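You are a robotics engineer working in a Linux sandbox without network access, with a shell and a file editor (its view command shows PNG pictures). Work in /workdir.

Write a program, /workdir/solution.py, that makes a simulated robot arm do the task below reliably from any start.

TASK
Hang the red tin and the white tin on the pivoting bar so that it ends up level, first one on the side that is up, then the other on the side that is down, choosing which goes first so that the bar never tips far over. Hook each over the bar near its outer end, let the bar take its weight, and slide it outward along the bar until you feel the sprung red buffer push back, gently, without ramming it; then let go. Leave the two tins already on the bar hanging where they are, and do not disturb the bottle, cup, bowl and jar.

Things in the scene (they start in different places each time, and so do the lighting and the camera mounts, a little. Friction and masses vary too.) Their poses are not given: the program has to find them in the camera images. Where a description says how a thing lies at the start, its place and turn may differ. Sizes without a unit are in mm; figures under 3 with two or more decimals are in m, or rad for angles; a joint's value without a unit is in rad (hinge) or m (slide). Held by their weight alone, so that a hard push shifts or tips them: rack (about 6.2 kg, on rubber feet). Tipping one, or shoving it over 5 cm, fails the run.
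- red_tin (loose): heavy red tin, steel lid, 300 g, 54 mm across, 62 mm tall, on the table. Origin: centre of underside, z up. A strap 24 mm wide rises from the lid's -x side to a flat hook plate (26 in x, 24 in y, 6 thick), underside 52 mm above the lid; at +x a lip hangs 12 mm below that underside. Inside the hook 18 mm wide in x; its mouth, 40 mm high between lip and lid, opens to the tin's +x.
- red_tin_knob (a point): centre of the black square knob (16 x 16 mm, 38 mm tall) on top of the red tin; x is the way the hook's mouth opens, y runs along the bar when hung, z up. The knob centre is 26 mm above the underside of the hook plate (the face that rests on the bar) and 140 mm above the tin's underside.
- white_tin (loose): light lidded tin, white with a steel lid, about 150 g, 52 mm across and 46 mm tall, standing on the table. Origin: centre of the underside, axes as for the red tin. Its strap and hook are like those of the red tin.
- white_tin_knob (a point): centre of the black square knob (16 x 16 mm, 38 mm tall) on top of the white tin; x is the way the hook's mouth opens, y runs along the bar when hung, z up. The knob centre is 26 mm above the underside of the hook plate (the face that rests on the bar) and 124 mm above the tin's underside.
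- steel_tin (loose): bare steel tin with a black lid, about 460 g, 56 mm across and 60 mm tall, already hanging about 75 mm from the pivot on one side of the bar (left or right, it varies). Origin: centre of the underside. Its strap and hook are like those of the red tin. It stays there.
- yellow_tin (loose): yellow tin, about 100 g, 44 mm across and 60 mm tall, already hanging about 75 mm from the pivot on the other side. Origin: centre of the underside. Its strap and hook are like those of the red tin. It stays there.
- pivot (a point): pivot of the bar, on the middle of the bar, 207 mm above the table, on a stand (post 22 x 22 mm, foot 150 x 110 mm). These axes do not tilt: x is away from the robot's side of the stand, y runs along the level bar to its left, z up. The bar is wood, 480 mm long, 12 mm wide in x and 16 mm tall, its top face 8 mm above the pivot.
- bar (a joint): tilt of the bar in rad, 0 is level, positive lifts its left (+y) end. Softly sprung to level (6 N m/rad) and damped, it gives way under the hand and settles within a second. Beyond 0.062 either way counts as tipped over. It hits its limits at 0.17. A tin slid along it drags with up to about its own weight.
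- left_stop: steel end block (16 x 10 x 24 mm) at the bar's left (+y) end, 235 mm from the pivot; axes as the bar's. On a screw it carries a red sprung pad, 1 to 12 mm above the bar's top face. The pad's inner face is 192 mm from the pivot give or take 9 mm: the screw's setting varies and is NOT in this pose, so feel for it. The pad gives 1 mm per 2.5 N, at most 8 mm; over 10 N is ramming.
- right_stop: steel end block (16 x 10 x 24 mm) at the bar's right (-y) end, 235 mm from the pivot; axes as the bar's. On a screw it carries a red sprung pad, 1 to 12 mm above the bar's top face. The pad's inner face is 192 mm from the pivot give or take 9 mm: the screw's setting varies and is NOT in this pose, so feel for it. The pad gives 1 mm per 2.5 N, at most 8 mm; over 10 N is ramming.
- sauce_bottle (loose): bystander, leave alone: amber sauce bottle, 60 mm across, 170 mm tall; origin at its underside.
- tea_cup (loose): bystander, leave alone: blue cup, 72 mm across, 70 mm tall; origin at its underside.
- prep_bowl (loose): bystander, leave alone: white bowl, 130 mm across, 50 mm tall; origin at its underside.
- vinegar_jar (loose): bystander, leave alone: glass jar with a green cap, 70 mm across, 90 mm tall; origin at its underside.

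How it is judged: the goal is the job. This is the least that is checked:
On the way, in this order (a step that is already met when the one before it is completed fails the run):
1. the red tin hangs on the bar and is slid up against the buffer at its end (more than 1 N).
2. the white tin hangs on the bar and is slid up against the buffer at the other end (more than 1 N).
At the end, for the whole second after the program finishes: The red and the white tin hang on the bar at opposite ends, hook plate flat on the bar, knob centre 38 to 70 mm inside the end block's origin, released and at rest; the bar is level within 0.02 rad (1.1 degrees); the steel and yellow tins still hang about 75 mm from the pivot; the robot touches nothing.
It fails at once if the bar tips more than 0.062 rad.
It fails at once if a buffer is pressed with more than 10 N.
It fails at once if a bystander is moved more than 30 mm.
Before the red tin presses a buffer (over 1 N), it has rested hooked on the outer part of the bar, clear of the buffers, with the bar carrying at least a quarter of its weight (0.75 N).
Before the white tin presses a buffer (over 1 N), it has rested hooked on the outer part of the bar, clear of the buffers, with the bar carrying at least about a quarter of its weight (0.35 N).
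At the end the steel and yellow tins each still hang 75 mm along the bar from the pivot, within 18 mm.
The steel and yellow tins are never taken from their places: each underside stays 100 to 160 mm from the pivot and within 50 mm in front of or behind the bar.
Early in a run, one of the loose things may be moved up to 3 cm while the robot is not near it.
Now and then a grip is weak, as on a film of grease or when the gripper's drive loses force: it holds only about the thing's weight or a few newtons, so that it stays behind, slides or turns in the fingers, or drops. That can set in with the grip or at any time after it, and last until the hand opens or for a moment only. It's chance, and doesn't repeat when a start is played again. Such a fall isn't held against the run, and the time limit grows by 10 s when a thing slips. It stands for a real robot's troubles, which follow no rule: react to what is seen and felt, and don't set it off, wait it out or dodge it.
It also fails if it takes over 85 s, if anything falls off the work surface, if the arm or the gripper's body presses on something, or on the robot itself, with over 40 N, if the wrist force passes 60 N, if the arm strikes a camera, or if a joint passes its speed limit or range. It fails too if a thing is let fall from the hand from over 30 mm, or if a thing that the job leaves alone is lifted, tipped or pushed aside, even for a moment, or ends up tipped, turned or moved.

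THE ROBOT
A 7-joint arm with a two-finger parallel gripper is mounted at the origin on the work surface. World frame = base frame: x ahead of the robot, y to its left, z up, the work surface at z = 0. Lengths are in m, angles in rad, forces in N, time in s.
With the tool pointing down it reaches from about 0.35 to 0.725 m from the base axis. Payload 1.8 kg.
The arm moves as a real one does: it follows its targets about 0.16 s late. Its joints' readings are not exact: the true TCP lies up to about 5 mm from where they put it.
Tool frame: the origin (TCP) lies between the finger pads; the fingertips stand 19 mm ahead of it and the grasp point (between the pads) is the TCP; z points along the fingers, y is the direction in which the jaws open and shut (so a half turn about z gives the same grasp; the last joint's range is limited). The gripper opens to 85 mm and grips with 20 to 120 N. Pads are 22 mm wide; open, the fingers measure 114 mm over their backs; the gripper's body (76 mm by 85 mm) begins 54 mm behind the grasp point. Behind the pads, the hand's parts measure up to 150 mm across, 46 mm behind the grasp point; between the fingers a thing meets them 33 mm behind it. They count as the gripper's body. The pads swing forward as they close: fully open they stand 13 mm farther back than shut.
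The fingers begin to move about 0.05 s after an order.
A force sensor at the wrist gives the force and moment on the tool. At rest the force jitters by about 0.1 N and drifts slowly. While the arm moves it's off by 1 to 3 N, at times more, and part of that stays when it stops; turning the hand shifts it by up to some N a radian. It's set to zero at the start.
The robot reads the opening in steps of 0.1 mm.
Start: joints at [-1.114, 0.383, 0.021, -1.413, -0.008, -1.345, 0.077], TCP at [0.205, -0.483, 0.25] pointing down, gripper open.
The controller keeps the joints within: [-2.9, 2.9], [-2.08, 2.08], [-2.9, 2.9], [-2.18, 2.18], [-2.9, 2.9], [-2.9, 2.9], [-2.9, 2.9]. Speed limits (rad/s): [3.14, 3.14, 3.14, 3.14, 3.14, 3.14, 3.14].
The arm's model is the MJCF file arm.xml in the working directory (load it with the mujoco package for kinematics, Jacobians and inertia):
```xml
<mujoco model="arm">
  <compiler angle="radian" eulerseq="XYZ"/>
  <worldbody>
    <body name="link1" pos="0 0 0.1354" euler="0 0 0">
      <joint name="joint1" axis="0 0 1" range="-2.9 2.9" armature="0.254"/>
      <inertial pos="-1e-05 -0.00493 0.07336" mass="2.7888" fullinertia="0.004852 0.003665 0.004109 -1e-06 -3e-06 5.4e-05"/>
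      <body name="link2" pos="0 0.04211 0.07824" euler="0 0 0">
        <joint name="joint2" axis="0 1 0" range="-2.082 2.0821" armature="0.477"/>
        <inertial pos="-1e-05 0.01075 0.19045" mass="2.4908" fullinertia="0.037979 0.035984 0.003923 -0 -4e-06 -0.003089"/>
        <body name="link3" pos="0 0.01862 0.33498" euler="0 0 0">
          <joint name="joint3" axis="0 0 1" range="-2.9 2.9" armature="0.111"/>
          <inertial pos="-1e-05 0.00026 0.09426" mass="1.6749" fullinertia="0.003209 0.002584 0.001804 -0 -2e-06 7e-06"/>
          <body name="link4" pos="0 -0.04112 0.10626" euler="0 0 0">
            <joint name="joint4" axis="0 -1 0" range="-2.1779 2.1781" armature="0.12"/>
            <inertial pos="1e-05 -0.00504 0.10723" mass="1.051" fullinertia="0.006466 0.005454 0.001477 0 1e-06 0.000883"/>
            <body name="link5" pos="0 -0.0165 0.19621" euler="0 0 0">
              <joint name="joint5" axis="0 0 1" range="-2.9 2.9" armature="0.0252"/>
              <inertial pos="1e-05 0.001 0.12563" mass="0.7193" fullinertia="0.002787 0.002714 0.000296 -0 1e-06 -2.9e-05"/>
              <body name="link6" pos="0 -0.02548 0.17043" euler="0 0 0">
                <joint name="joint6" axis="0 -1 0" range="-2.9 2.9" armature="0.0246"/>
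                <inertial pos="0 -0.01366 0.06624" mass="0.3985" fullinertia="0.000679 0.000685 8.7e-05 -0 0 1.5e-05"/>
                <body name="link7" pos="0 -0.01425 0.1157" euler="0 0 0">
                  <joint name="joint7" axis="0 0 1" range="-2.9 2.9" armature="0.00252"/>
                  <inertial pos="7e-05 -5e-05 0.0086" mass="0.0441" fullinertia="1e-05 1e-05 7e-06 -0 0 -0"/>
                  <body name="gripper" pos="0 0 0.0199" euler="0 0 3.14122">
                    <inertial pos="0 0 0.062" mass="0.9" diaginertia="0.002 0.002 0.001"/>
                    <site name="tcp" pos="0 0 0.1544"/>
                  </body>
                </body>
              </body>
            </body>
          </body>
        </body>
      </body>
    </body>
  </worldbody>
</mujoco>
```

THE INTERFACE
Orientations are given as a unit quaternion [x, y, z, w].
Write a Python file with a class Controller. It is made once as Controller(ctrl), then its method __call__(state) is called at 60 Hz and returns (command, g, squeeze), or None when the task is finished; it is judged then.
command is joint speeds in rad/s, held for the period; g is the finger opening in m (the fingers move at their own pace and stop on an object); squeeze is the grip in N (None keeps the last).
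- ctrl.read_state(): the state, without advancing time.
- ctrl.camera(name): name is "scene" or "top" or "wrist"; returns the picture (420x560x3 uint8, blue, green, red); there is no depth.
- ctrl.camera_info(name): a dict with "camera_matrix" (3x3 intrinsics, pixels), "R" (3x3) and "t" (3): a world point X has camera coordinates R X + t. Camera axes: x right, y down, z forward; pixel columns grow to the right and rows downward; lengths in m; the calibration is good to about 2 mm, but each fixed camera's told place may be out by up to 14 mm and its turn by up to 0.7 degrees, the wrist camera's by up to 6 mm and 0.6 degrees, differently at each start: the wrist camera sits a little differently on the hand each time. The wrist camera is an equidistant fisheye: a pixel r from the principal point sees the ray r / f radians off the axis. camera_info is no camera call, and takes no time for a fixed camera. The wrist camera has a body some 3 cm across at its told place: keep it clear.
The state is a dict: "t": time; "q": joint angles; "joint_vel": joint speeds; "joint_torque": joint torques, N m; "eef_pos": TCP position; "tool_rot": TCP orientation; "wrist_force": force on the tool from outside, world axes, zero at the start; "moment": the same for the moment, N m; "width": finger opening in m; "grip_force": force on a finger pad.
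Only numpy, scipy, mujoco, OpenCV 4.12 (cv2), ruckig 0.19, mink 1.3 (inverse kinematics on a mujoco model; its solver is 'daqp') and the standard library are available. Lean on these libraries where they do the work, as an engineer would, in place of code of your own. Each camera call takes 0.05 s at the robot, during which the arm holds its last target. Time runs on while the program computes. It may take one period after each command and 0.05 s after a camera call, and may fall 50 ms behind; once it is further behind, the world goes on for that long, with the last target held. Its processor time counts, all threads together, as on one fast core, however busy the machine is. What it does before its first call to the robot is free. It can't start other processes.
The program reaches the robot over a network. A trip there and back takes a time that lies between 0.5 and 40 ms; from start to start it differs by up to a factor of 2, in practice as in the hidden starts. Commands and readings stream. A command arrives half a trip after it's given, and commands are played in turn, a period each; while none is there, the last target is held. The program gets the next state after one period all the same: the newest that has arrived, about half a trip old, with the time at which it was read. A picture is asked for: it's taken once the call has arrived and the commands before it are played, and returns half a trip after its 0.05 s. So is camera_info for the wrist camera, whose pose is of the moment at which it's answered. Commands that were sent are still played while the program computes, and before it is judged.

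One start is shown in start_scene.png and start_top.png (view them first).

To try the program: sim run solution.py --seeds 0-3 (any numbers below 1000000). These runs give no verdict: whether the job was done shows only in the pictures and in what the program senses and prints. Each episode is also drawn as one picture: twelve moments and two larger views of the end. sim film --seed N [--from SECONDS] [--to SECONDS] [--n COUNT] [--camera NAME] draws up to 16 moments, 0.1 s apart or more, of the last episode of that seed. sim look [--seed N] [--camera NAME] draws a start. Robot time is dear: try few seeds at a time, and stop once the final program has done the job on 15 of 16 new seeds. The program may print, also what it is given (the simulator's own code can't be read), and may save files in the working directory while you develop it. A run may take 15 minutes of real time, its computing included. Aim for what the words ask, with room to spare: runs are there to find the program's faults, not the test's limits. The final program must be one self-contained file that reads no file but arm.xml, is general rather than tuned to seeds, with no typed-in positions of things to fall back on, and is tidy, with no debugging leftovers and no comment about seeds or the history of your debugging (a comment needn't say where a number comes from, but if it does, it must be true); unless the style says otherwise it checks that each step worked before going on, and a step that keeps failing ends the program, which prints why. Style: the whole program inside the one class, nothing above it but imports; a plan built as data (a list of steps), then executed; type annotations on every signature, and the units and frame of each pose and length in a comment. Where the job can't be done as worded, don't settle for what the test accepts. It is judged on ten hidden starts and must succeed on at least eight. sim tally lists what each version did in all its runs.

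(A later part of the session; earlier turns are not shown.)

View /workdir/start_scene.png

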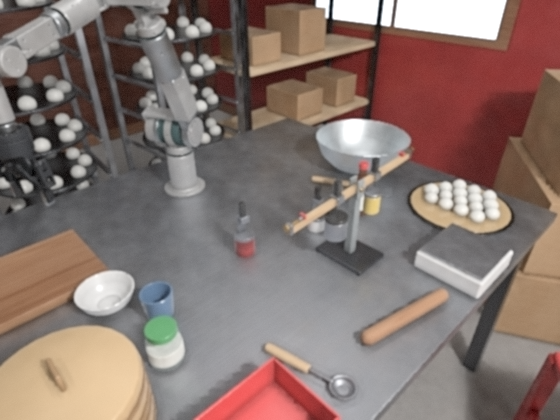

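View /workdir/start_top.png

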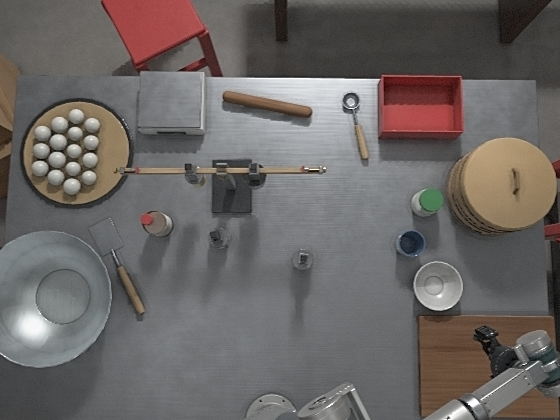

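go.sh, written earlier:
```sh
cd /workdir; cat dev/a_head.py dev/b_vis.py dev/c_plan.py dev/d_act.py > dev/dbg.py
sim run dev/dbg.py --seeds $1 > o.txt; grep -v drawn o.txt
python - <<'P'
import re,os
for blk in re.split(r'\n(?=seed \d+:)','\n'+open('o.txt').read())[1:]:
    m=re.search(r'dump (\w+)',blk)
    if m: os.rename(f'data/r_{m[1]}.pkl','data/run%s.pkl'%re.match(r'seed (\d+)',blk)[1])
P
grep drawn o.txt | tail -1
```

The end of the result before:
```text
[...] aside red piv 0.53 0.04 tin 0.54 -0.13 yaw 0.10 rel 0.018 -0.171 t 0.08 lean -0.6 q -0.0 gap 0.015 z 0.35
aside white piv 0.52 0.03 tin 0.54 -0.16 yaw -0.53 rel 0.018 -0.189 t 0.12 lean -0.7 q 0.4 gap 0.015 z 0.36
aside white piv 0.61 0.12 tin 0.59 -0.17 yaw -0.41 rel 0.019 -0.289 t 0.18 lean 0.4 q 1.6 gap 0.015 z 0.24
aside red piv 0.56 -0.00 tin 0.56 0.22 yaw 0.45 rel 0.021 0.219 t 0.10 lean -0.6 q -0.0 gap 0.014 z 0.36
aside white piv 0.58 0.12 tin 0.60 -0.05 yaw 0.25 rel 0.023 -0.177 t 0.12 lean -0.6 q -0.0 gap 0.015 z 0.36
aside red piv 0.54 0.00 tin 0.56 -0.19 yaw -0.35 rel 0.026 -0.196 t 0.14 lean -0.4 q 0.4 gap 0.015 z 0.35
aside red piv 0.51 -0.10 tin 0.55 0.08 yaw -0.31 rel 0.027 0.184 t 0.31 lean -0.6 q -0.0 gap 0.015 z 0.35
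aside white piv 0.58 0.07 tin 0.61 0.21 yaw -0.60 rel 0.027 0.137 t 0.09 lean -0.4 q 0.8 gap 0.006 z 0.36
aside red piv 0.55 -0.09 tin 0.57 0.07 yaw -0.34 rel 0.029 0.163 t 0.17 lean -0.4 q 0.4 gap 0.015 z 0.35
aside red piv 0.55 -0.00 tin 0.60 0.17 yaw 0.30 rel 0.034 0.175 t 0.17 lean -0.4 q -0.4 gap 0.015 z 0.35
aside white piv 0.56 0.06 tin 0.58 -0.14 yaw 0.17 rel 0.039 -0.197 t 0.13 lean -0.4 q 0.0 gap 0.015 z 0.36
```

```bash
cd /workdir; ls -la . dev; cat dev/go.sh; wc -l dev/[a-d]_*.py; cat dev/a_head.py dev/b_vis.py
```

```bash
cd /workdir; cat dev/c_plan.py
```

```bash
cd /workdir; cat dev/d_act.py
```

```text
.:
total 9936
drwxr-xr-x  5 agent agent    4096 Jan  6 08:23 .
drwxr-xr-x 23 root  root     4096 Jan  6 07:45 ..
-rw-r--r--  1 agent agent    2390 Jan  1  1970 arm.xml
drwxr-xr-x  2 agent agent    4096 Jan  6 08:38 data
drwxr-xr-x  2 agent agent    4096 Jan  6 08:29 dev
-rw-r--r--  1 agent agent    1260 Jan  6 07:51 looks.txt
-rw-r--r--  1 agent agent 2424010 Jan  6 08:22 m.png
-rw-r--r--  1 agent agent 2626468 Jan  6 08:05 m0.png
-rw-r--r--  1 agent agent 4368610 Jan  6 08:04 m1.png
-rw-r--r--  1 agent agent   35679 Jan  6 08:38 o.txt
-rw-r--r--  1 agent agent   35304 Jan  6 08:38 o1.txt
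drwxr-xr-x  2 agent agent    4096 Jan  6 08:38 pics
-rw-r--r--  1 agent agent  316072 Jan  1  1970 start_scene.png
-rw-r--r--  1 agent agent  325248 Jan  1  1970 start_top.png

dev:
total 224
drwxr-xr-x 2 agent agent  4096 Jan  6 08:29 .
drwxr-xr-x 5 agent agent  4096 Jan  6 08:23 ..
-rw-r--r-- 1 agent agent  9033 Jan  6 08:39 a_head.py
-rw-r--r-- 1 agent agent 25060 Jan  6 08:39 b_vis.py
-rw-r--r-- 1 agent agent 12932 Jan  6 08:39 c_plan.py
-rw-r--r-- 1 agent agent 27111 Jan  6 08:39 d_act.py
-rw-r--r-- 1 agent agent 71725 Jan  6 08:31 dbg.py
-rw-r--r-- 1 agent agent   396 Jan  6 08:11 go.sh
-rw-r--r-- 1 agent agent  1216 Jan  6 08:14 lib.py
-rw-r--r-- 1 agent agent   505 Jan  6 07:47 p0.py
-rw-r--r-- 1 agent agent  2821 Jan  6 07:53 p1.py
-rw-r--r-- 1 agent agent  2585 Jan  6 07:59 p2.py
-rw-r--r-- 1 agent agent   457 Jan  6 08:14 sh.py
-rw-r--r-- 1 agent agent   659 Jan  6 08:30 t41.py
-rw-r--r-- 1 agent agent  1192 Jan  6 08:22 tf.py
-rw-r--r-- 1 agent agent   414 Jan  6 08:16 tg.py
-rw-r--r-- 1 agent agent   630 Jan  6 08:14 tk.py
-rw-r--r-- 1 agent agent   651 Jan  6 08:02 tm.py
-rw-r--r-- 1 agent agent  1782 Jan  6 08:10 tp.py
-rw-r--r-- 1 agent agent  1990 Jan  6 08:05 tq.py
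-rw-r--r-- 1 agent agent  2575 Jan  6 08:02 tv.py
-rw-r--r-- 1 agent agent   442 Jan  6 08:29 tw.py
cd /workdir; cat dev/a_head.py dev/b_vis.py dev/c_plan.py dev/d_act.py > dev/dbg.py
sim run dev/dbg.py --seeds $1 > o.txt; grep -v drawn o.txt
python - <<'P'
import re,os
for blk in re.split(r'\n(?=seed \d+:)','\n'+open('o.txt').read())[1:]:
    m=re.search(r'dump (\w+)',blk)
    if m: os.rename(f'data/r_{m[1]}.pkl','data/run%s.pkl'%re.match(r'seed (\d+)',blk)[1])
P
grep drawn o.txt | tail -1
  157 dev/a_head.py
  396 dev/b_vis.py
  209 dev/c_plan.py
  492 dev/d_act.py
 1254 total
import itertools
from dataclasses import dataclass
from typing import Any, Callable, Iterator, Optional, Sequence

import cv2
import mink
import mujoco
import numpy as np
from ruckig import InputParameter, Ruckig, Trajectory
from scipy.interpolate import CubicSpline
from scipy.ndimage import gaussian_filter1d
from scipy.spatial.transform import Rotation


class Controller:
    """Hangs the red tin, then the white tin, on the pivoting bar and slides each up to its buffer.

    Lengths are in m, angles in rad, forces in N, times in s. A pose is a 4x4 matrix, in the world
    frame unless its comment says otherwise. The other frames: "tool" has its origin at the TCP; "hook"
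    has a tin's axes and its origin under the middle of the hook plate, and a tin's pose is that of its
    hook; "bar" has its origin at the pivot and tilts with the bar. Methods that take robot time are
    generators that yield one joint target per period.
    """

    @dataclass(frozen=True)
    class Tin:
        radius: float
        height: float  # of the body, without strap and hook
        weight: float
        load: float  # how much of the weight the bar is to carry before the hand lets go

    @dataclass
    class View:
        """One wrist picture."""
        hand: np.ndarray  # tool pose when it was taken
        width: float  # finger opening when it was taken
        image: np.ndarray  # logarithm of blue, green and red
        edges: np.ndarray  # edge strength (0 to 1) times cos and sin of twice the edge normal's angle
        unknown: Optional[np.ndarray] = None  # 1 for pixels that the scene model does not account for

    @dataclass
    class Transfer:
        """A way to take a tin and bring it somewhere, checked for reach and clearance."""
        grasp: np.ndarray  # tool pose in the hook frame
        entry: list[np.ndarray]  # tool poses: overhead, then the last stop before the grasp
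        carry: list[np.ndarray]  # tin poses, from just off the table to the goal

    class Setback(Exception):
        """A step did not work."""

    # The steps in order, as (method, tin). The heavy red tin goes first, on the side that is up: the
    # white one first would leave the red one to go on the low side and tip the bar.
    PLAN = [("survey", "table"), ("make_room", "red"),
            ("take", "red"), ("carry", "red"), ("hook", "red"), ("slide", "red"), ("release", "red"),
            ("take", "white"), ("carry", "white"), ("hook", "white"), ("slide", "white"), ("release", "white"),
            ("check_level", "bar")]
    TRIES = 4  # setbacks that are recovered from; one more ends the program

    DT = 1 / 60
    TIME_LIMIT = 85.0
    TINS = {"red": Tin(0.027, 0.062, 2.94, 2.5), "white": Tin(0.026, 0.046, 1.47, 1.4)}
    BYSTANDERS = {"bottle": (0.016, 0.170), "cup": (0.036, 0.070),
                  "jar": (0.035, 0.090), "bowl": (0.065, 0.050)}  # radius and world z of the top rim
    HOOK_RISE = 0.052  # from the lid up to the hook plate
    PIVOT_HEIGHT = 0.207  # world z
    BAR_TOP = 0.008  # bar z of the top face
    BAR_STIFFNESS = 6.4  # N m/rad: the spring, and a little for the tins hanging below the pivot
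    PAD_FACE = 0.192  # bar |y| of a buffer's inner face at the middle of its range
    PRESS = 2.8  # push on a buffer, over the sliding drag, at which the slide stops
    PLATE_HALF = 0.012  # hook y of the plate's edge

    OPEN = 0.0854  # finger opening, fully open
    AJAR = 0.042  # finger opening around a knob
    SQUEEZE = 80.0
    GRASP_HEIGHT = 0.038  # hook z of the TCP: keeps the fingertips above the buffers
    MOUTH_HEIGHT = 0.022  # of the hook plate over the bar while the bar passes through the mouth
    LIFT = 0.02  # world z by which a tin is first raised: clears the stand's foot
    OVERHEAD = 0.31  # world z of the TCP at which the empty hand clears everything
    MARGIN = 0.015  # clearance wanted along a path
    LEAST_MARGIN = 0.003  # clearance accepted at a cramped grasp
    SHOULDER = np.array([0, 0, 0.2136])  # world
    WRIST_TO_TCP = 0.29
    REACH = (0.391, 0.797)  # distance from shoulder to wrist
    ANY_TURN = np.arange(-4, 5) * np.pi / 8  # turns of the tool on a knob that will do for setting a tin aside
    # Ways to carry a tin, best first: world z of the hook, extra lean to stay in reach, detour in front of the bar.
    CROSSINGS = [(0.24, 0, False), (0.24, 0, True), (0.30, 0, False), (0.30, 0, True),
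                 (0.36, 0, True), (0.36, 0.3, True), (0.35, 0.6, True)]
    SURVEY = [((0.58, -0.08, 0.34), 0.15), ((0.58, 0.18, 0.34), 0.15), ((0.36, 0.22, 0.36), 0.5),
              ((0.36, 0.04, 0.36), 0.5), ((0.36, -0.14, 0.36), 0.5)]  # viewpoints: world TCP, forward lean

    CELL = 0.002  # cell size of the plan views
    GRID_X = np.arange(0.28, 0.76, CELL)  # world x and y covered by the plan views
    GRID_Y = np.arange(-0.52, 0.54, CELL)
    TIN_SEARCH = 0.38  # world |y| within which loose tins are looked for
    GOOD_MATCH, LEAST_MATCH = 0.22, 0.17  # mean edge strength under a fitted tin
    BAR_MATCH = 0.28  # the least under a fitted bar
    PARKED = np.array([[1, 0, 0, 0], [0, 1, 0, 0], [0, 0, 1, -2], [0, 0, 0, 1.0]])  # pose of a thing not found

    def __init__(self, ctrl: Any) -> None:
        cv2.setNumThreads(1)
        self.scene = self.build_scene()
        self.layout = mujoco.MjData(self.scene)
        self.geoms = {self.scene.body(body).name: np.flatnonzero(self.scene.geom_bodyid == body)
                      for body in range(1, self.scene.nbody)}
        self.scatter = np.vstack([np.zeros(6), np.random.default_rng(0).normal(size=(160, 6))])  # trial steps of a fit
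        arm = mujoco.MjModel.from_xml_path("arm.xml")
        self.arm = mink.Configuration(arm)
        self.tcp_task = mink.FrameTask("tcp", "site", position_cost=1.0, orientation_cost=0.3)
        self.posture_task = mink.PostureTask(arm, cost=[1e-3, 1e-3, 5e-3, 1e-3, 3e-3, 1e-3, 1e-3])
        self.ready = np.array([0, 0.3, 0, -1.5, 0, -1.3, 0])  # joint angles: elbow up, tool down
        self.posture_task.set_target(self.ready)
        self.limits = [mink.ConfigurationLimit(arm, min_distance_from_limits=0.008)]
        self.where: dict[str, np.ndarray] = {}  # pose of each thing found and not in the hand
        self.side: dict[str, int] = {}  # each tin's end of the bar, as the sign of bar y
        self.hooked: dict[str, float] = {}  # bar y of a tin that is over the bar but not finished
        self.hung: list[str] = []  # finished tins
        self.working_on = ""  # the tin last reached for
        self.held: Optional[str] = None
        self.weakened = False  # whether the pads' force has dipped since the grip was last measured
        self.trail: list[np.ndarray] = []  # poses the held tin has passed since it left the table
        self.free = np.zeros(3)  # wrist force, world axes, just before a contact is made
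        self.grip = np.eye(4)  # pose of the held tin in the tool frame
        self.transfer: Optional[Controller.Transfer] = None
        self.opening = self.OPEN
        self.surveyed = False  # whether the loose tins' poses can be trusted

        self.ctrl = ctrl
        self.state = ctrl.read_state()
        self.target = np.array(self.state["q"])
        self.forces = [np.array(self.state["wrist_force"])]  # world axes, one per period
        info = ctrl.camera_info("wrist")
        self.lens = np.array(info["camera_matrix"])
        to_camera = np.vstack([np.c_[info["R"], info["t"]], (0, 0, 0, 1)])
        self.mount = np.linalg.inv(to_camera @ self.hand())  # camera pose in the tool frame
        self.script = self.execute()
        self.rec = []; self.trace_log = []; self.mount0 = self.mount.copy()  #D

    def log(self, *a):  #D
        print("%.1f" % self.state["t"], *[np.round(x, 4) if isinstance(x, (float, np.ndarray, np.floating)) else x for x in a])  #D
    def rel(self, A, B):  #D
        D = np.linalg.inv(A) @ B  #D
        return "d[%.1f %.1f %.1f]mm r[%.3f %.3f %.3f]" % (*D[:3, 3] * 1e3, *Rotation.from_matrix(D[:3, :3]).as_rotvec())  #D
    def dump(self):  #D
        import pickle, hashlib  #D
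        h = hashlib.md5(self.rec[0][0].tobytes()).hexdigest()[:6]; print("dump", h)  #D
        pickle.dump(dict(rec=self.rec, log=np.array(self.trace_log), mount=self.mount, mount0=self.mount0, lens=self.lens, where=self.where, end=[self.ctrl.camera(n) for n in ("scene", "top")]), open(f"data/r_{h}.pkl", "wb"))  #D
    def __call__(self, state: dict[str, Any]) -> Optional[tuple[np.ndarray, float, float]]:
        self.state = state
        self.forces.append(np.array(state["wrist_force"]))
        self.trace_log.append(np.r_[state["t"], self.forward(self.target)[:3, 3], state["eef_pos"], state["wrist_force"], state["width"], state["grip_force"], state["moment"]])  #D
        joints = next(self.script, None)
        if joints is None:
            self.dump()  #D
            return None
        speeds, self.target = (joints - self.target) / self.DT, joints
        return speeds, self.opening, self.SQUEEZE

    # ------------------------------------------------------------------ geometry

    @staticmethod
    def pose(xyz: Sequence[float] = (0, 0, 0), yaw: float = 0.0, pitch: float = 0.0, roll: float = 0.0) -> np.ndarray:
        """The pose at xyz, turned about z, then about the new y, then about the new x."""
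        result = np.eye(4)
        result[:3, :3] = Rotation.from_euler("ZYX", [yaw, pitch, roll]).as_matrix()
        result[:3, 3] = xyz
        return result

    @staticmethod
    def shifted(pose: np.ndarray, offset: Sequence[float]) -> np.ndarray:
        """The pose moved by an offset in world axes."""
        result = pose.copy()
        result[:3, 3] += offset
        return result

    @staticmethod
    def heading(pose: np.ndarray) -> float:
        """World yaw of the pose's x axis."""
        return float(np.arctan2(pose[1, 0], pose[0, 0]))

    def build_scene(self) -> mujoco.MjModel:
        """Shapes of the hand and of the things, each in its own frame, for sight lines and clearances.

        Geom group 0 is exact, and its edges are matched to pictures; group 1 is rough, and only hides
        things; group 2 is oversize, and group 3 holds the camera: these only take up room.
        """
        def box(centre: Sequence[float], half: Sequence[float], group: int = 0, name: str = "") -> str:
            return '<geom type="box" pos="%g %g %g" size="%g %g %g" group="%d" name="%s"/>' % (
                *centre, *half, group, name)

        def can(centre: Sequence[float], radius: float, height: float, group: int = 0) -> str:
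            return '<geom type="cylinder" pos="%g %g %g" size="%g %g" group="%d"/>' % (
                *centre, radius, height / 2, group)

        def knob(y: float, z: float, group: int) -> str:
            return box((0, y, z + 0.026), (0.0076, 0.0076, 0.019), group)  # dark, it looks a little undersize

        def tin(y: float, z: float, radius: float, height: float, group: int) -> str:
            return (knob(y, z, group)
                    + box((0, y, z + 0.003), (0.013, 0.012, 0.003), group)
                    + box((0.011, y, z - 0.006), (0.002, 0.012, 0.006), group)
                    + box((-0.011, y, z - self.HOOK_RISE / 2), (0.002, 0.012, self.HOOK_RISE / 2), group)
                    + can((0, y, z - self.HOOK_RISE - 0.001), radius + 0.0013, 0.002, group)
                    + can((0, y, z - self.HOOK_RISE - height / 2 - 0.001), radius, height - 0.002, group))

        bodies = {name: tin(0, 0, size.radius, size.height, 0) for name, size in self.TINS.items()}
        bodies.update({name: can((0, 0, height / 2), radius, height, 2)
                       for name, (radius, height) in self.BYSTANDERS.items()})
        bodies["knob"] = knob(0, 0, 0)
        bodies["bottle"] += can((0, 0, 0.07), 0.030, 0.14, 2)
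        bodies["stand"] = (box((0, 0, 0.006), (0.075, 0.055, 0.006), 1) + box((0, 0, 0.1), (0.011, 0.011, 0.09), 1)
                           + box((0, 0, 0.205), (0.016, 0.012, 0.025), 1))
        bodies["bar"] = box((0, 0, 0), (0.006, 0.24, 0.008))
        bodies["hand"] = "".join((
            box((0, 0, -0.036), (0.014, 0.054, 0.014), 2), box((0, 0, -0.055), (0.014, 0.063, 0.01), 2),  # links
            box((0, 0, -0.047), (0.0195, 0.036, 0.013), 2), box((0, 0, -0.08), (0.0195, 0.07, 0.02), 1),
            box((0, 0, -0.063), (0.028, 0.0425, 0.009), 2), box((0, 0, -0.113), (0.038, 0.0425, 0.047), 2),  # body
            can((0, 0, -0.245), 0.045, 0.17, 2), box((0.065, 0.005, -0.133), (0.035, 0.042, 0.027), 3)))  # wrist, camera
        for side in (-1, 1):
< truncated lines 274-375 >
...).astype(np.float32), size), np.ones((7, 7)))

    def fit(self, name: str, views: Sequence[View], pose: np.ndarray, spread: Sequence[float],
            spacing: float = 0.003, rounds: int = 3, centre: Sequence[float] = (0, 0, 0)) -> tuple[np.ndarray, float]:
        """Moves a body from a first guess until its edges lie on those in the pictures.

        spread is how far off the guess may be along and about the body's own x, y and z (0 holds that
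        axis), turning about `centre` in the body's frame. Returns the pose and the mean edge strength under the visible edges.
        """
        points, directions = self.outline(name, spacing)
        sigma = np.array(spread, float)
        steps = np.arange(-40, 41, dtype=np.float32) / 2  # pixels across an edge
        score = 0.0
        for _ in range(rounds):
            self.place(name, pose)
            world = points @ pose[:3, :3].T + pose[:3, 3]
            profiles, slopes = [], []
            for view in views:
                seen = self.visible(view, world)
                if not seen.any():
                    continue
                pixels = self.project(view, world[seen])
                jacobian = (self.project(view, world[seen, None] + 1e-5 * pose[:3, :3].T) - pixels[:, None]) / 1e-5
                tangent = np.einsum("pi,pij->pj", directions[seen], jacobian)
                length = np.linalg.norm(tangent, axis=1, keepdims=True)
                normal = tangent[:, ::-1] * (1, -1) / length
                slope = np.einsum("pij,pj->pi", jacobian, normal)
                line = (pixels[:, None] + steps[:, None] * normal[:, None]).astype(np.float32)
                field = cv2.remap(view.edges, line, None, cv2.INTER_LINEAR)
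                doubled = np.c_[normal[:, 0] ** 2 - normal[:, 1] ** 2, 2 * normal[:, 0] * normal[:, 1]]
                foreshortening = length / np.linalg.norm(jacobian, axis=1).mean(axis=1, keepdims=True)
                profiles.append(np.einsum("psj,pj->ps", field, doubled * foreshortening))
                slopes.append(np.c_[slope, np.cross(points[seen] - centre, slope)])
            if not profiles:
                return pose, 0.0
            profile, slope = np.vstack(profiles).astype(np.float32), 2 * np.vstack(slopes).astype(np.float32)
            row_centres = np.arange(len(profile)) * len(steps) + len(steps) // 2
            best = np.zeros(6)
            for _ in range(3):
                blur = np.clip(0.2 * np.median(np.linalg.norm(slope * sigma, axis=1)), 0.7, 3.0)
                table = gaussian_filter1d(profile, blur, axis=1).ravel()
                trials = best + sigma * self.scatter
                offsets = np.rint(trials.astype(np.float32) @ slope.T).clip(-40, 40).astype(np.int32)
                scores = table[row_centres + offsets].mean(axis=1)
                ranked = np.argsort(-scores)
                best, score = np.average(trials[ranked[:4]], axis=0, weights=(4, 2, 1, 1)), float(scores[ranked[0]])
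                sigma *= 0.68
            pose = pose @ self.pose(best[:3] + centre, best[5], best[4], best[3]) @ self.pose(np.negative(centre))
        self.place(name, pose)
        return pose, score

    def calibrate(self, views: Sequence[View]) -> None:
        """Corrects the camera's place on the hand from where the finger pads appear."""
        together = self.View(np.eye(4), views[0].width, views[0].image, np.mean([v.edges for v in views], axis=0))
        for spread in (0.003, 0.0006):
            self.set_fingers(together.width)
            pads, _ = self.fit("hand", [together], np.eye(4), [spread] * 3 + [0] * 3, 0.001, 2)
            self.mount[:3, 3] -= pads[:3, 3]

    def plan_views(self, views: Sequence[View], height: float) -> Iterator[tuple[np.ndarray, np.ndarray]]:
        """Each picture and its mask, redrawn on the level plane at a world height."""
        x, y = np.meshgrid(self.GRID_X[::4], self.GRID_Y[::4], indexing="ij")
        rows, columns = np.indices((len(self.GRID_X), len(self.GRID_Y)), dtype=np.float32) / 4
        for view in views:
            coarse = self.project(view, np.dstack([x, y, np.full_like(x, height)]).astype(np.float32))
            pixels = cv2.remap(coarse, columns, rows, cv2.INTER_LINEAR, borderMode=cv2.BORDER_REPLICATE)
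            yield (cv2.remap(view.image, pixels, None, cv2.INTER_LINEAR, borderMode=cv2.BORDER_REPLICATE),
                   cv2.remap(view.unknown, pixels, None, cv2.INTER_NEAREST))

    def spot_map(self, views: Sequence[View], height: float, tint: Sequence[float], size: float) -> np.ndarray:
        """Plan view of where a patch of some size and height stands out in a mix of log blue, green and red."""
        inner, outer = ((round(k * size / self.CELL) // 2 * 2 + 1,) * 2 for k in (0.8, 2.4))
        total, weight = 0.0, 1.0
        for image, mask in self.plan_views(views, height):
            level = cv2.transform(image, np.array([tint], np.float32)) * mask
            seen = cv2.blur(mask, inner)
            contrast = cv2.blur(level, inner) - seen * cv2.blur(level, outer) / (cv2.blur(mask, outer) + 1e-3)
            total, weight = total + cv2.dilate(np.tanh(3 * contrast), np.ones((3, 3))), weight + seen
        return total / weight

    def ring_map(self, views: Sequence[View], radius: float, height: float) -> np.ndarray:
        """Plan view of where a level circle of some radius and height shows as an edge."""
        span = np.arange(-int(radius / self.CELL) - 3, int(radius / self.CELL) + 4)
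        offset = span[None] + 1j * span[:, None]
        ring = np.exp(-(abs(offset) - radius / self.CELL) ** 2 / 1.5)
        kernel = ring / ring.sum() * np.exp(2j * np.angle(offset))
        total, weight = 0.0, 1.0
        for image, mask in self.plan_views(views, height):
            field = self.edge_field(image) * mask[..., None]
            match = cv2.filter2D(field[..., 0], -1, kernel.real) + cv2.filter2D(field[..., 1], -1, kernel.imag)
            total, weight = total + cv2.dilate(match, np.ones((3, 3))), weight + cv2.blur(mask, ring.shape)
        return total / weight

    def peaks(self, scores: np.ndarray, count: int) -> list[tuple[float, float]]:
        """World x, y of the highest separate peaks of a plan view."""
        rows, columns = np.nonzero(scores == cv2.dilate(scores, np.ones((17, 17))))
        order = np.argsort(-scores[rows, columns])[:count]
        return list(zip(self.GRID_X[rows[order]], self.GRID_Y[columns[order]]))

    def find_rack(self, views: Sequence[View]) -> float:
        """Finds the stand, the bar and both buffers. Returns how well the bar matches."""
        self.mask_known(views)
        wood = self.spot_map(views, self.PIVOT_HEIGHT, (-1, 0, 1), 0.018)
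        foot = cv2.blur(self.spot_map(views, 0.012, (0, -0.5, 0), 0.11), (5, 5))
        guesses = []
        for yaw in np.linspace(-0.4, 0.4, 27):
            line = cv2.line(np.zeros((81, 193), np.float32), (0, 40 + round(96 * np.tan(yaw))),
                            (192, 40 - round(96 * np.tan(yaw))), 1.0)
            scores = cv2.filter2D(wood, -1, line / line.sum(), borderType=cv2.BORDER_CONSTANT) + foot
            row, column = np.unravel_index(scores.argmax(), scores.shape)
            guesses.append((scores.max(), (self.GRID_X[row], self.GRID_Y[column], self.PIVOT_HEIGHT), yaw))
        _, pivot, yaw = max(guesses)
        self.place("stand", self.pose((*pivot[:2], 0), yaw))
        yellow = self.spot_map(views, 0.13, (-1, 0.5, 0.5), 0.04)
        cells = [(self.pose(pivot, yaw) @ (0, side * 0.075, 0, 1))[:2] for side in (-1, 1)]
        right, left = (yellow[abs(self.GRID_X - x) < 0.02][:, abs(self.GRID_Y - y) < 0.02].mean() for x, y in cells)
        guess = self.pose(pivot, yaw, roll=0.04 * np.sign(left - right))  # the yellow tin is the lighter one
        bar, _ = self.fit("bar", views, guess, (0.004, 0, 0.004, 0.01, 0, 0.015), 0.01)
        bar, _ = self.fit("bar", views, bar, (0, 0.006, 0, 0, 0, 0), rounds=1)
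        bar, score = self.fit("bar", views, bar, (0.001, 0.001, 0.001, 0.005, 0, 0.005), 0.004, 2)
        self.where["bar"] = bar
        self.where["stand"] = self.pose((*bar[:2, 3], 0), self.heading(bar))
        for side in (-1, 1):
            self.where[f"buffer{side}"] = self.find_buffer(views, side)
        self.restore_scene()
        return score

    def find_buffer(self, views: Sequence[View], side: int) -> np.ndarray:
        """Pose of a buffer: the bar's frame moved along to the pad's inner face."""
        bar = self.where["bar"]
        faces = side * (self.PAD_FACE + np.linspace(-0.02, 0.02, 41))  # bar y
        points = np.c_[0 * faces, faces + side * 0.003, 0 * faces + 0.019] @ bar[:3, :3].T + bar[:3, 3]
        redness = np.zeros(len(faces))
        for view in views:
            pixels = self.project(view, points[None].astype(np.float32))
            redness += cv2.remap(view.image, pixels, None, cv2.INTER_LINEAR)[0] @ (0.5, -1.5, 1)
        return bar @ self.pose((0, faces[gaussian_filter1d(redness, 2).argmax()], 0))

    def find_bystanders(self, views: Sequence[View]) -> None:
        """Finds the bottle, cup, jar and bowl by the colour of their tops, the bowl by its rim too."""
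        tints = {"bottle": (0, -1, 1), "cup": (1, -0.7, -0.3), "jar": (-0.5, 1, -0.5), "bowl": (0, 0.4, 0)}
        for name, (radius, height) in self.BYSTANDERS.items():
            scores = self.spot_map(views, height, tints[name], 2 * radius)
            if name == "bowl":
                scores += 2 * self.ring_map(views, radius, height)
            self.where[name] = self.pose((*self.peaks(scores, 1)[0], 0))
        self.restore_scene()

    def standing_height(self, name: str) -> float:
        """World z of a standing tin's hook as the arm reckons heights, going by the pivot's."""
        return self.where["bar"][2, 3] - self.PIVOT_HEIGHT + self.TINS[name].height + self.HOOK_RISE

    def standing(self, name: str, pose: np.ndarray) -> np.ndarray:
        """The pose of a tin standing on the table straight below a hook pose."""
        return self.pose((*pose[:2, 3], self.standing_height(name)), self.heading(pose))

    def search_table(self, name: str, views: Sequence[View]) -> tuple[np.ndarray, float]:
        """Hook pose of a standing tin, up to quarter turns, and its match, from its rim, knob and colour."""
        radius, height = self.TINS[name].radius, self.TINS[name].height
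        self.place(name, self.PARKED)
        self.mask_known(views)
        scores = (3 * self.ring_map(views, radius, height)
                  + self.spot_map(views, height + self.HOOK_RISE + 0.04, (0, 0, -1), 0.018))
        if name == "red":
            scores += 2 * self.spot_map(views, 0.02, (0, -1, 1), 2 * radius)
        best, match = self.PARKED, 0.0
        for xy in self.peaks(scores * (abs(self.GRID_Y) < self.TIN_SEARCH), 4):
            guess = self.pose((*xy, self.standing_height(name)))
            pose, score = self.fit(name, views, guess, (0.003, 0.003, 0.001, 0, 0, 0.25), 0.008, 2)
            if score > match and (self.redness(name, views, pose) > 0.08) == (name == "red"):
                best, match = pose, score
        if match == 0:
            return best, match
        return max((self.fit(name, views, best @ self.pose(yaw=turn), (0.001, 0.001, 0.001, 0, 0, 0.15), 0.005, 2)
                    for turn in (-0.52, 0, 0.52)), key=lambda result: result[1])

    def strap_evidence(self, name: str, view: View, pose: np.ndarray) -> float:
        """Length in pixels of strap edge seen where a hook pose puts it, less the length that is missing.

        The steel strap barely stands out from the steel lid, so each edge is judged along its whole length.
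        """
        self.place(name, pose)
        grey = cv2.GaussianBlur(view.image[..., 1], (0, 0), 0.6)
        edges = [((x, y, -0.050), (x, y, -0.002)) for x in (-0.013, -0.009) for y in (-0.012, 0.012)]
        edges += [((x, -0.011, -self.HOOK_RISE), (x, 0.011, -self.HOOK_RISE)) for x in (-0.013, -0.009)]
        evidence = 0.0
        for ends in edges:
            points = np.linspace(*ends, 40) @ pose[:3, :3].T + pose[:3, 3]
            pixels, seen = self.project(view, points), self.visible(view, points)
            along = pixels[-1] - pixels[0]
            length = np.linalg.norm(along) * seen.mean()
            if length > 5:
                across = np.arange(-2, 2.1, 0.5)[:, None] * along[::-1] * (1, -1) / np.linalg.norm(along)
                band = cv2.remap(grey, (pixels[seen, None] + across).astype(np.float32), None, cv2.INTER_LINEAR)
                step = abs(np.median(band[:, 3:] - band[:, :-3], axis=0)).max()
                evidence += length * (step / (step + 0.03) - 0.35)
        return evidence

    def find_tin(self, name: str, views: Sequence[View]) -> bool:
        """Finds a standing tin and the way its mouth opens. It may have been moved between the pictures."""
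        results = []
        for first in range(0, len(views) - 1, 2):
            results.append((*self.search_table(name, views[first:]), views[first:]))
            if results[-1][1] > self.GOOD_MATCH:
                break
        pose, match, used = max(results, key=lambda result: result[1])
        self.log(name, "found", pose[:3, 3], self.heading(pose), match, len(used))  #D
        if match < self.LEAST_MATCH:
            self.place(name, self.PARKED)
            return False
        expected = self.heading(self.where.get(name, self.where["bar"]))  # only settles a near tie
        centred = [self.fit(name, [view], pose, (0.001, 0.001, 0, 0, 0, 0), 0.005, 1)[0] for view in used]
        turns = [self.pose(yaw=quarter * np.pi / 2) for quarter in range(4)]
        votes = [sum(self.strap_evidence(name, view, own @ turn) for view, own in zip(used, centred))
                 + 10 * np.cos(self.heading(pose @ turn) - expected) for turn in turns]
        self.where[name] = self.standing(name, pose @ turns[int(np.argmax(votes))])
        self.log("votes", np.round(votes), self.heading(self.where[name]))  #D
        self.restore_scene()
        return True

    def redness(self, name: str, views: Sequence[View], pose: np.ndarray) -> float:
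        """Log of red over green on the visible wall of a tin at a hook pose."""
        radius, height = self.TINS[name].radius, self.TINS[name].height
        angle = np.linspace(0, 2 * np.pi, 24, endpoint=False)
        outward = np.c_[np.cos(angle), np.sin(angle), 0 * angle] @ pose[:3, :3].T
        points = pose[:3, 3] - (self.HOOK_RISE + 0.55 * height) * pose[:3, 2] + radius * outward
        samples = []
        for view in views:
            sight = (view.hand @ self.mount)[:3, 3] - points
            facing = np.sum(sight * outward, axis=1) > 0.2 * np.linalg.norm(sight, axis=1)
            columns, rows = self.project(view, points[facing & self.visible(view, points)]).round().astype(int).T
            samples.extend(view.image[rows, columns] @ (0, -1, 1))
        return float(np.median(samples)) if samples else 0.0
```

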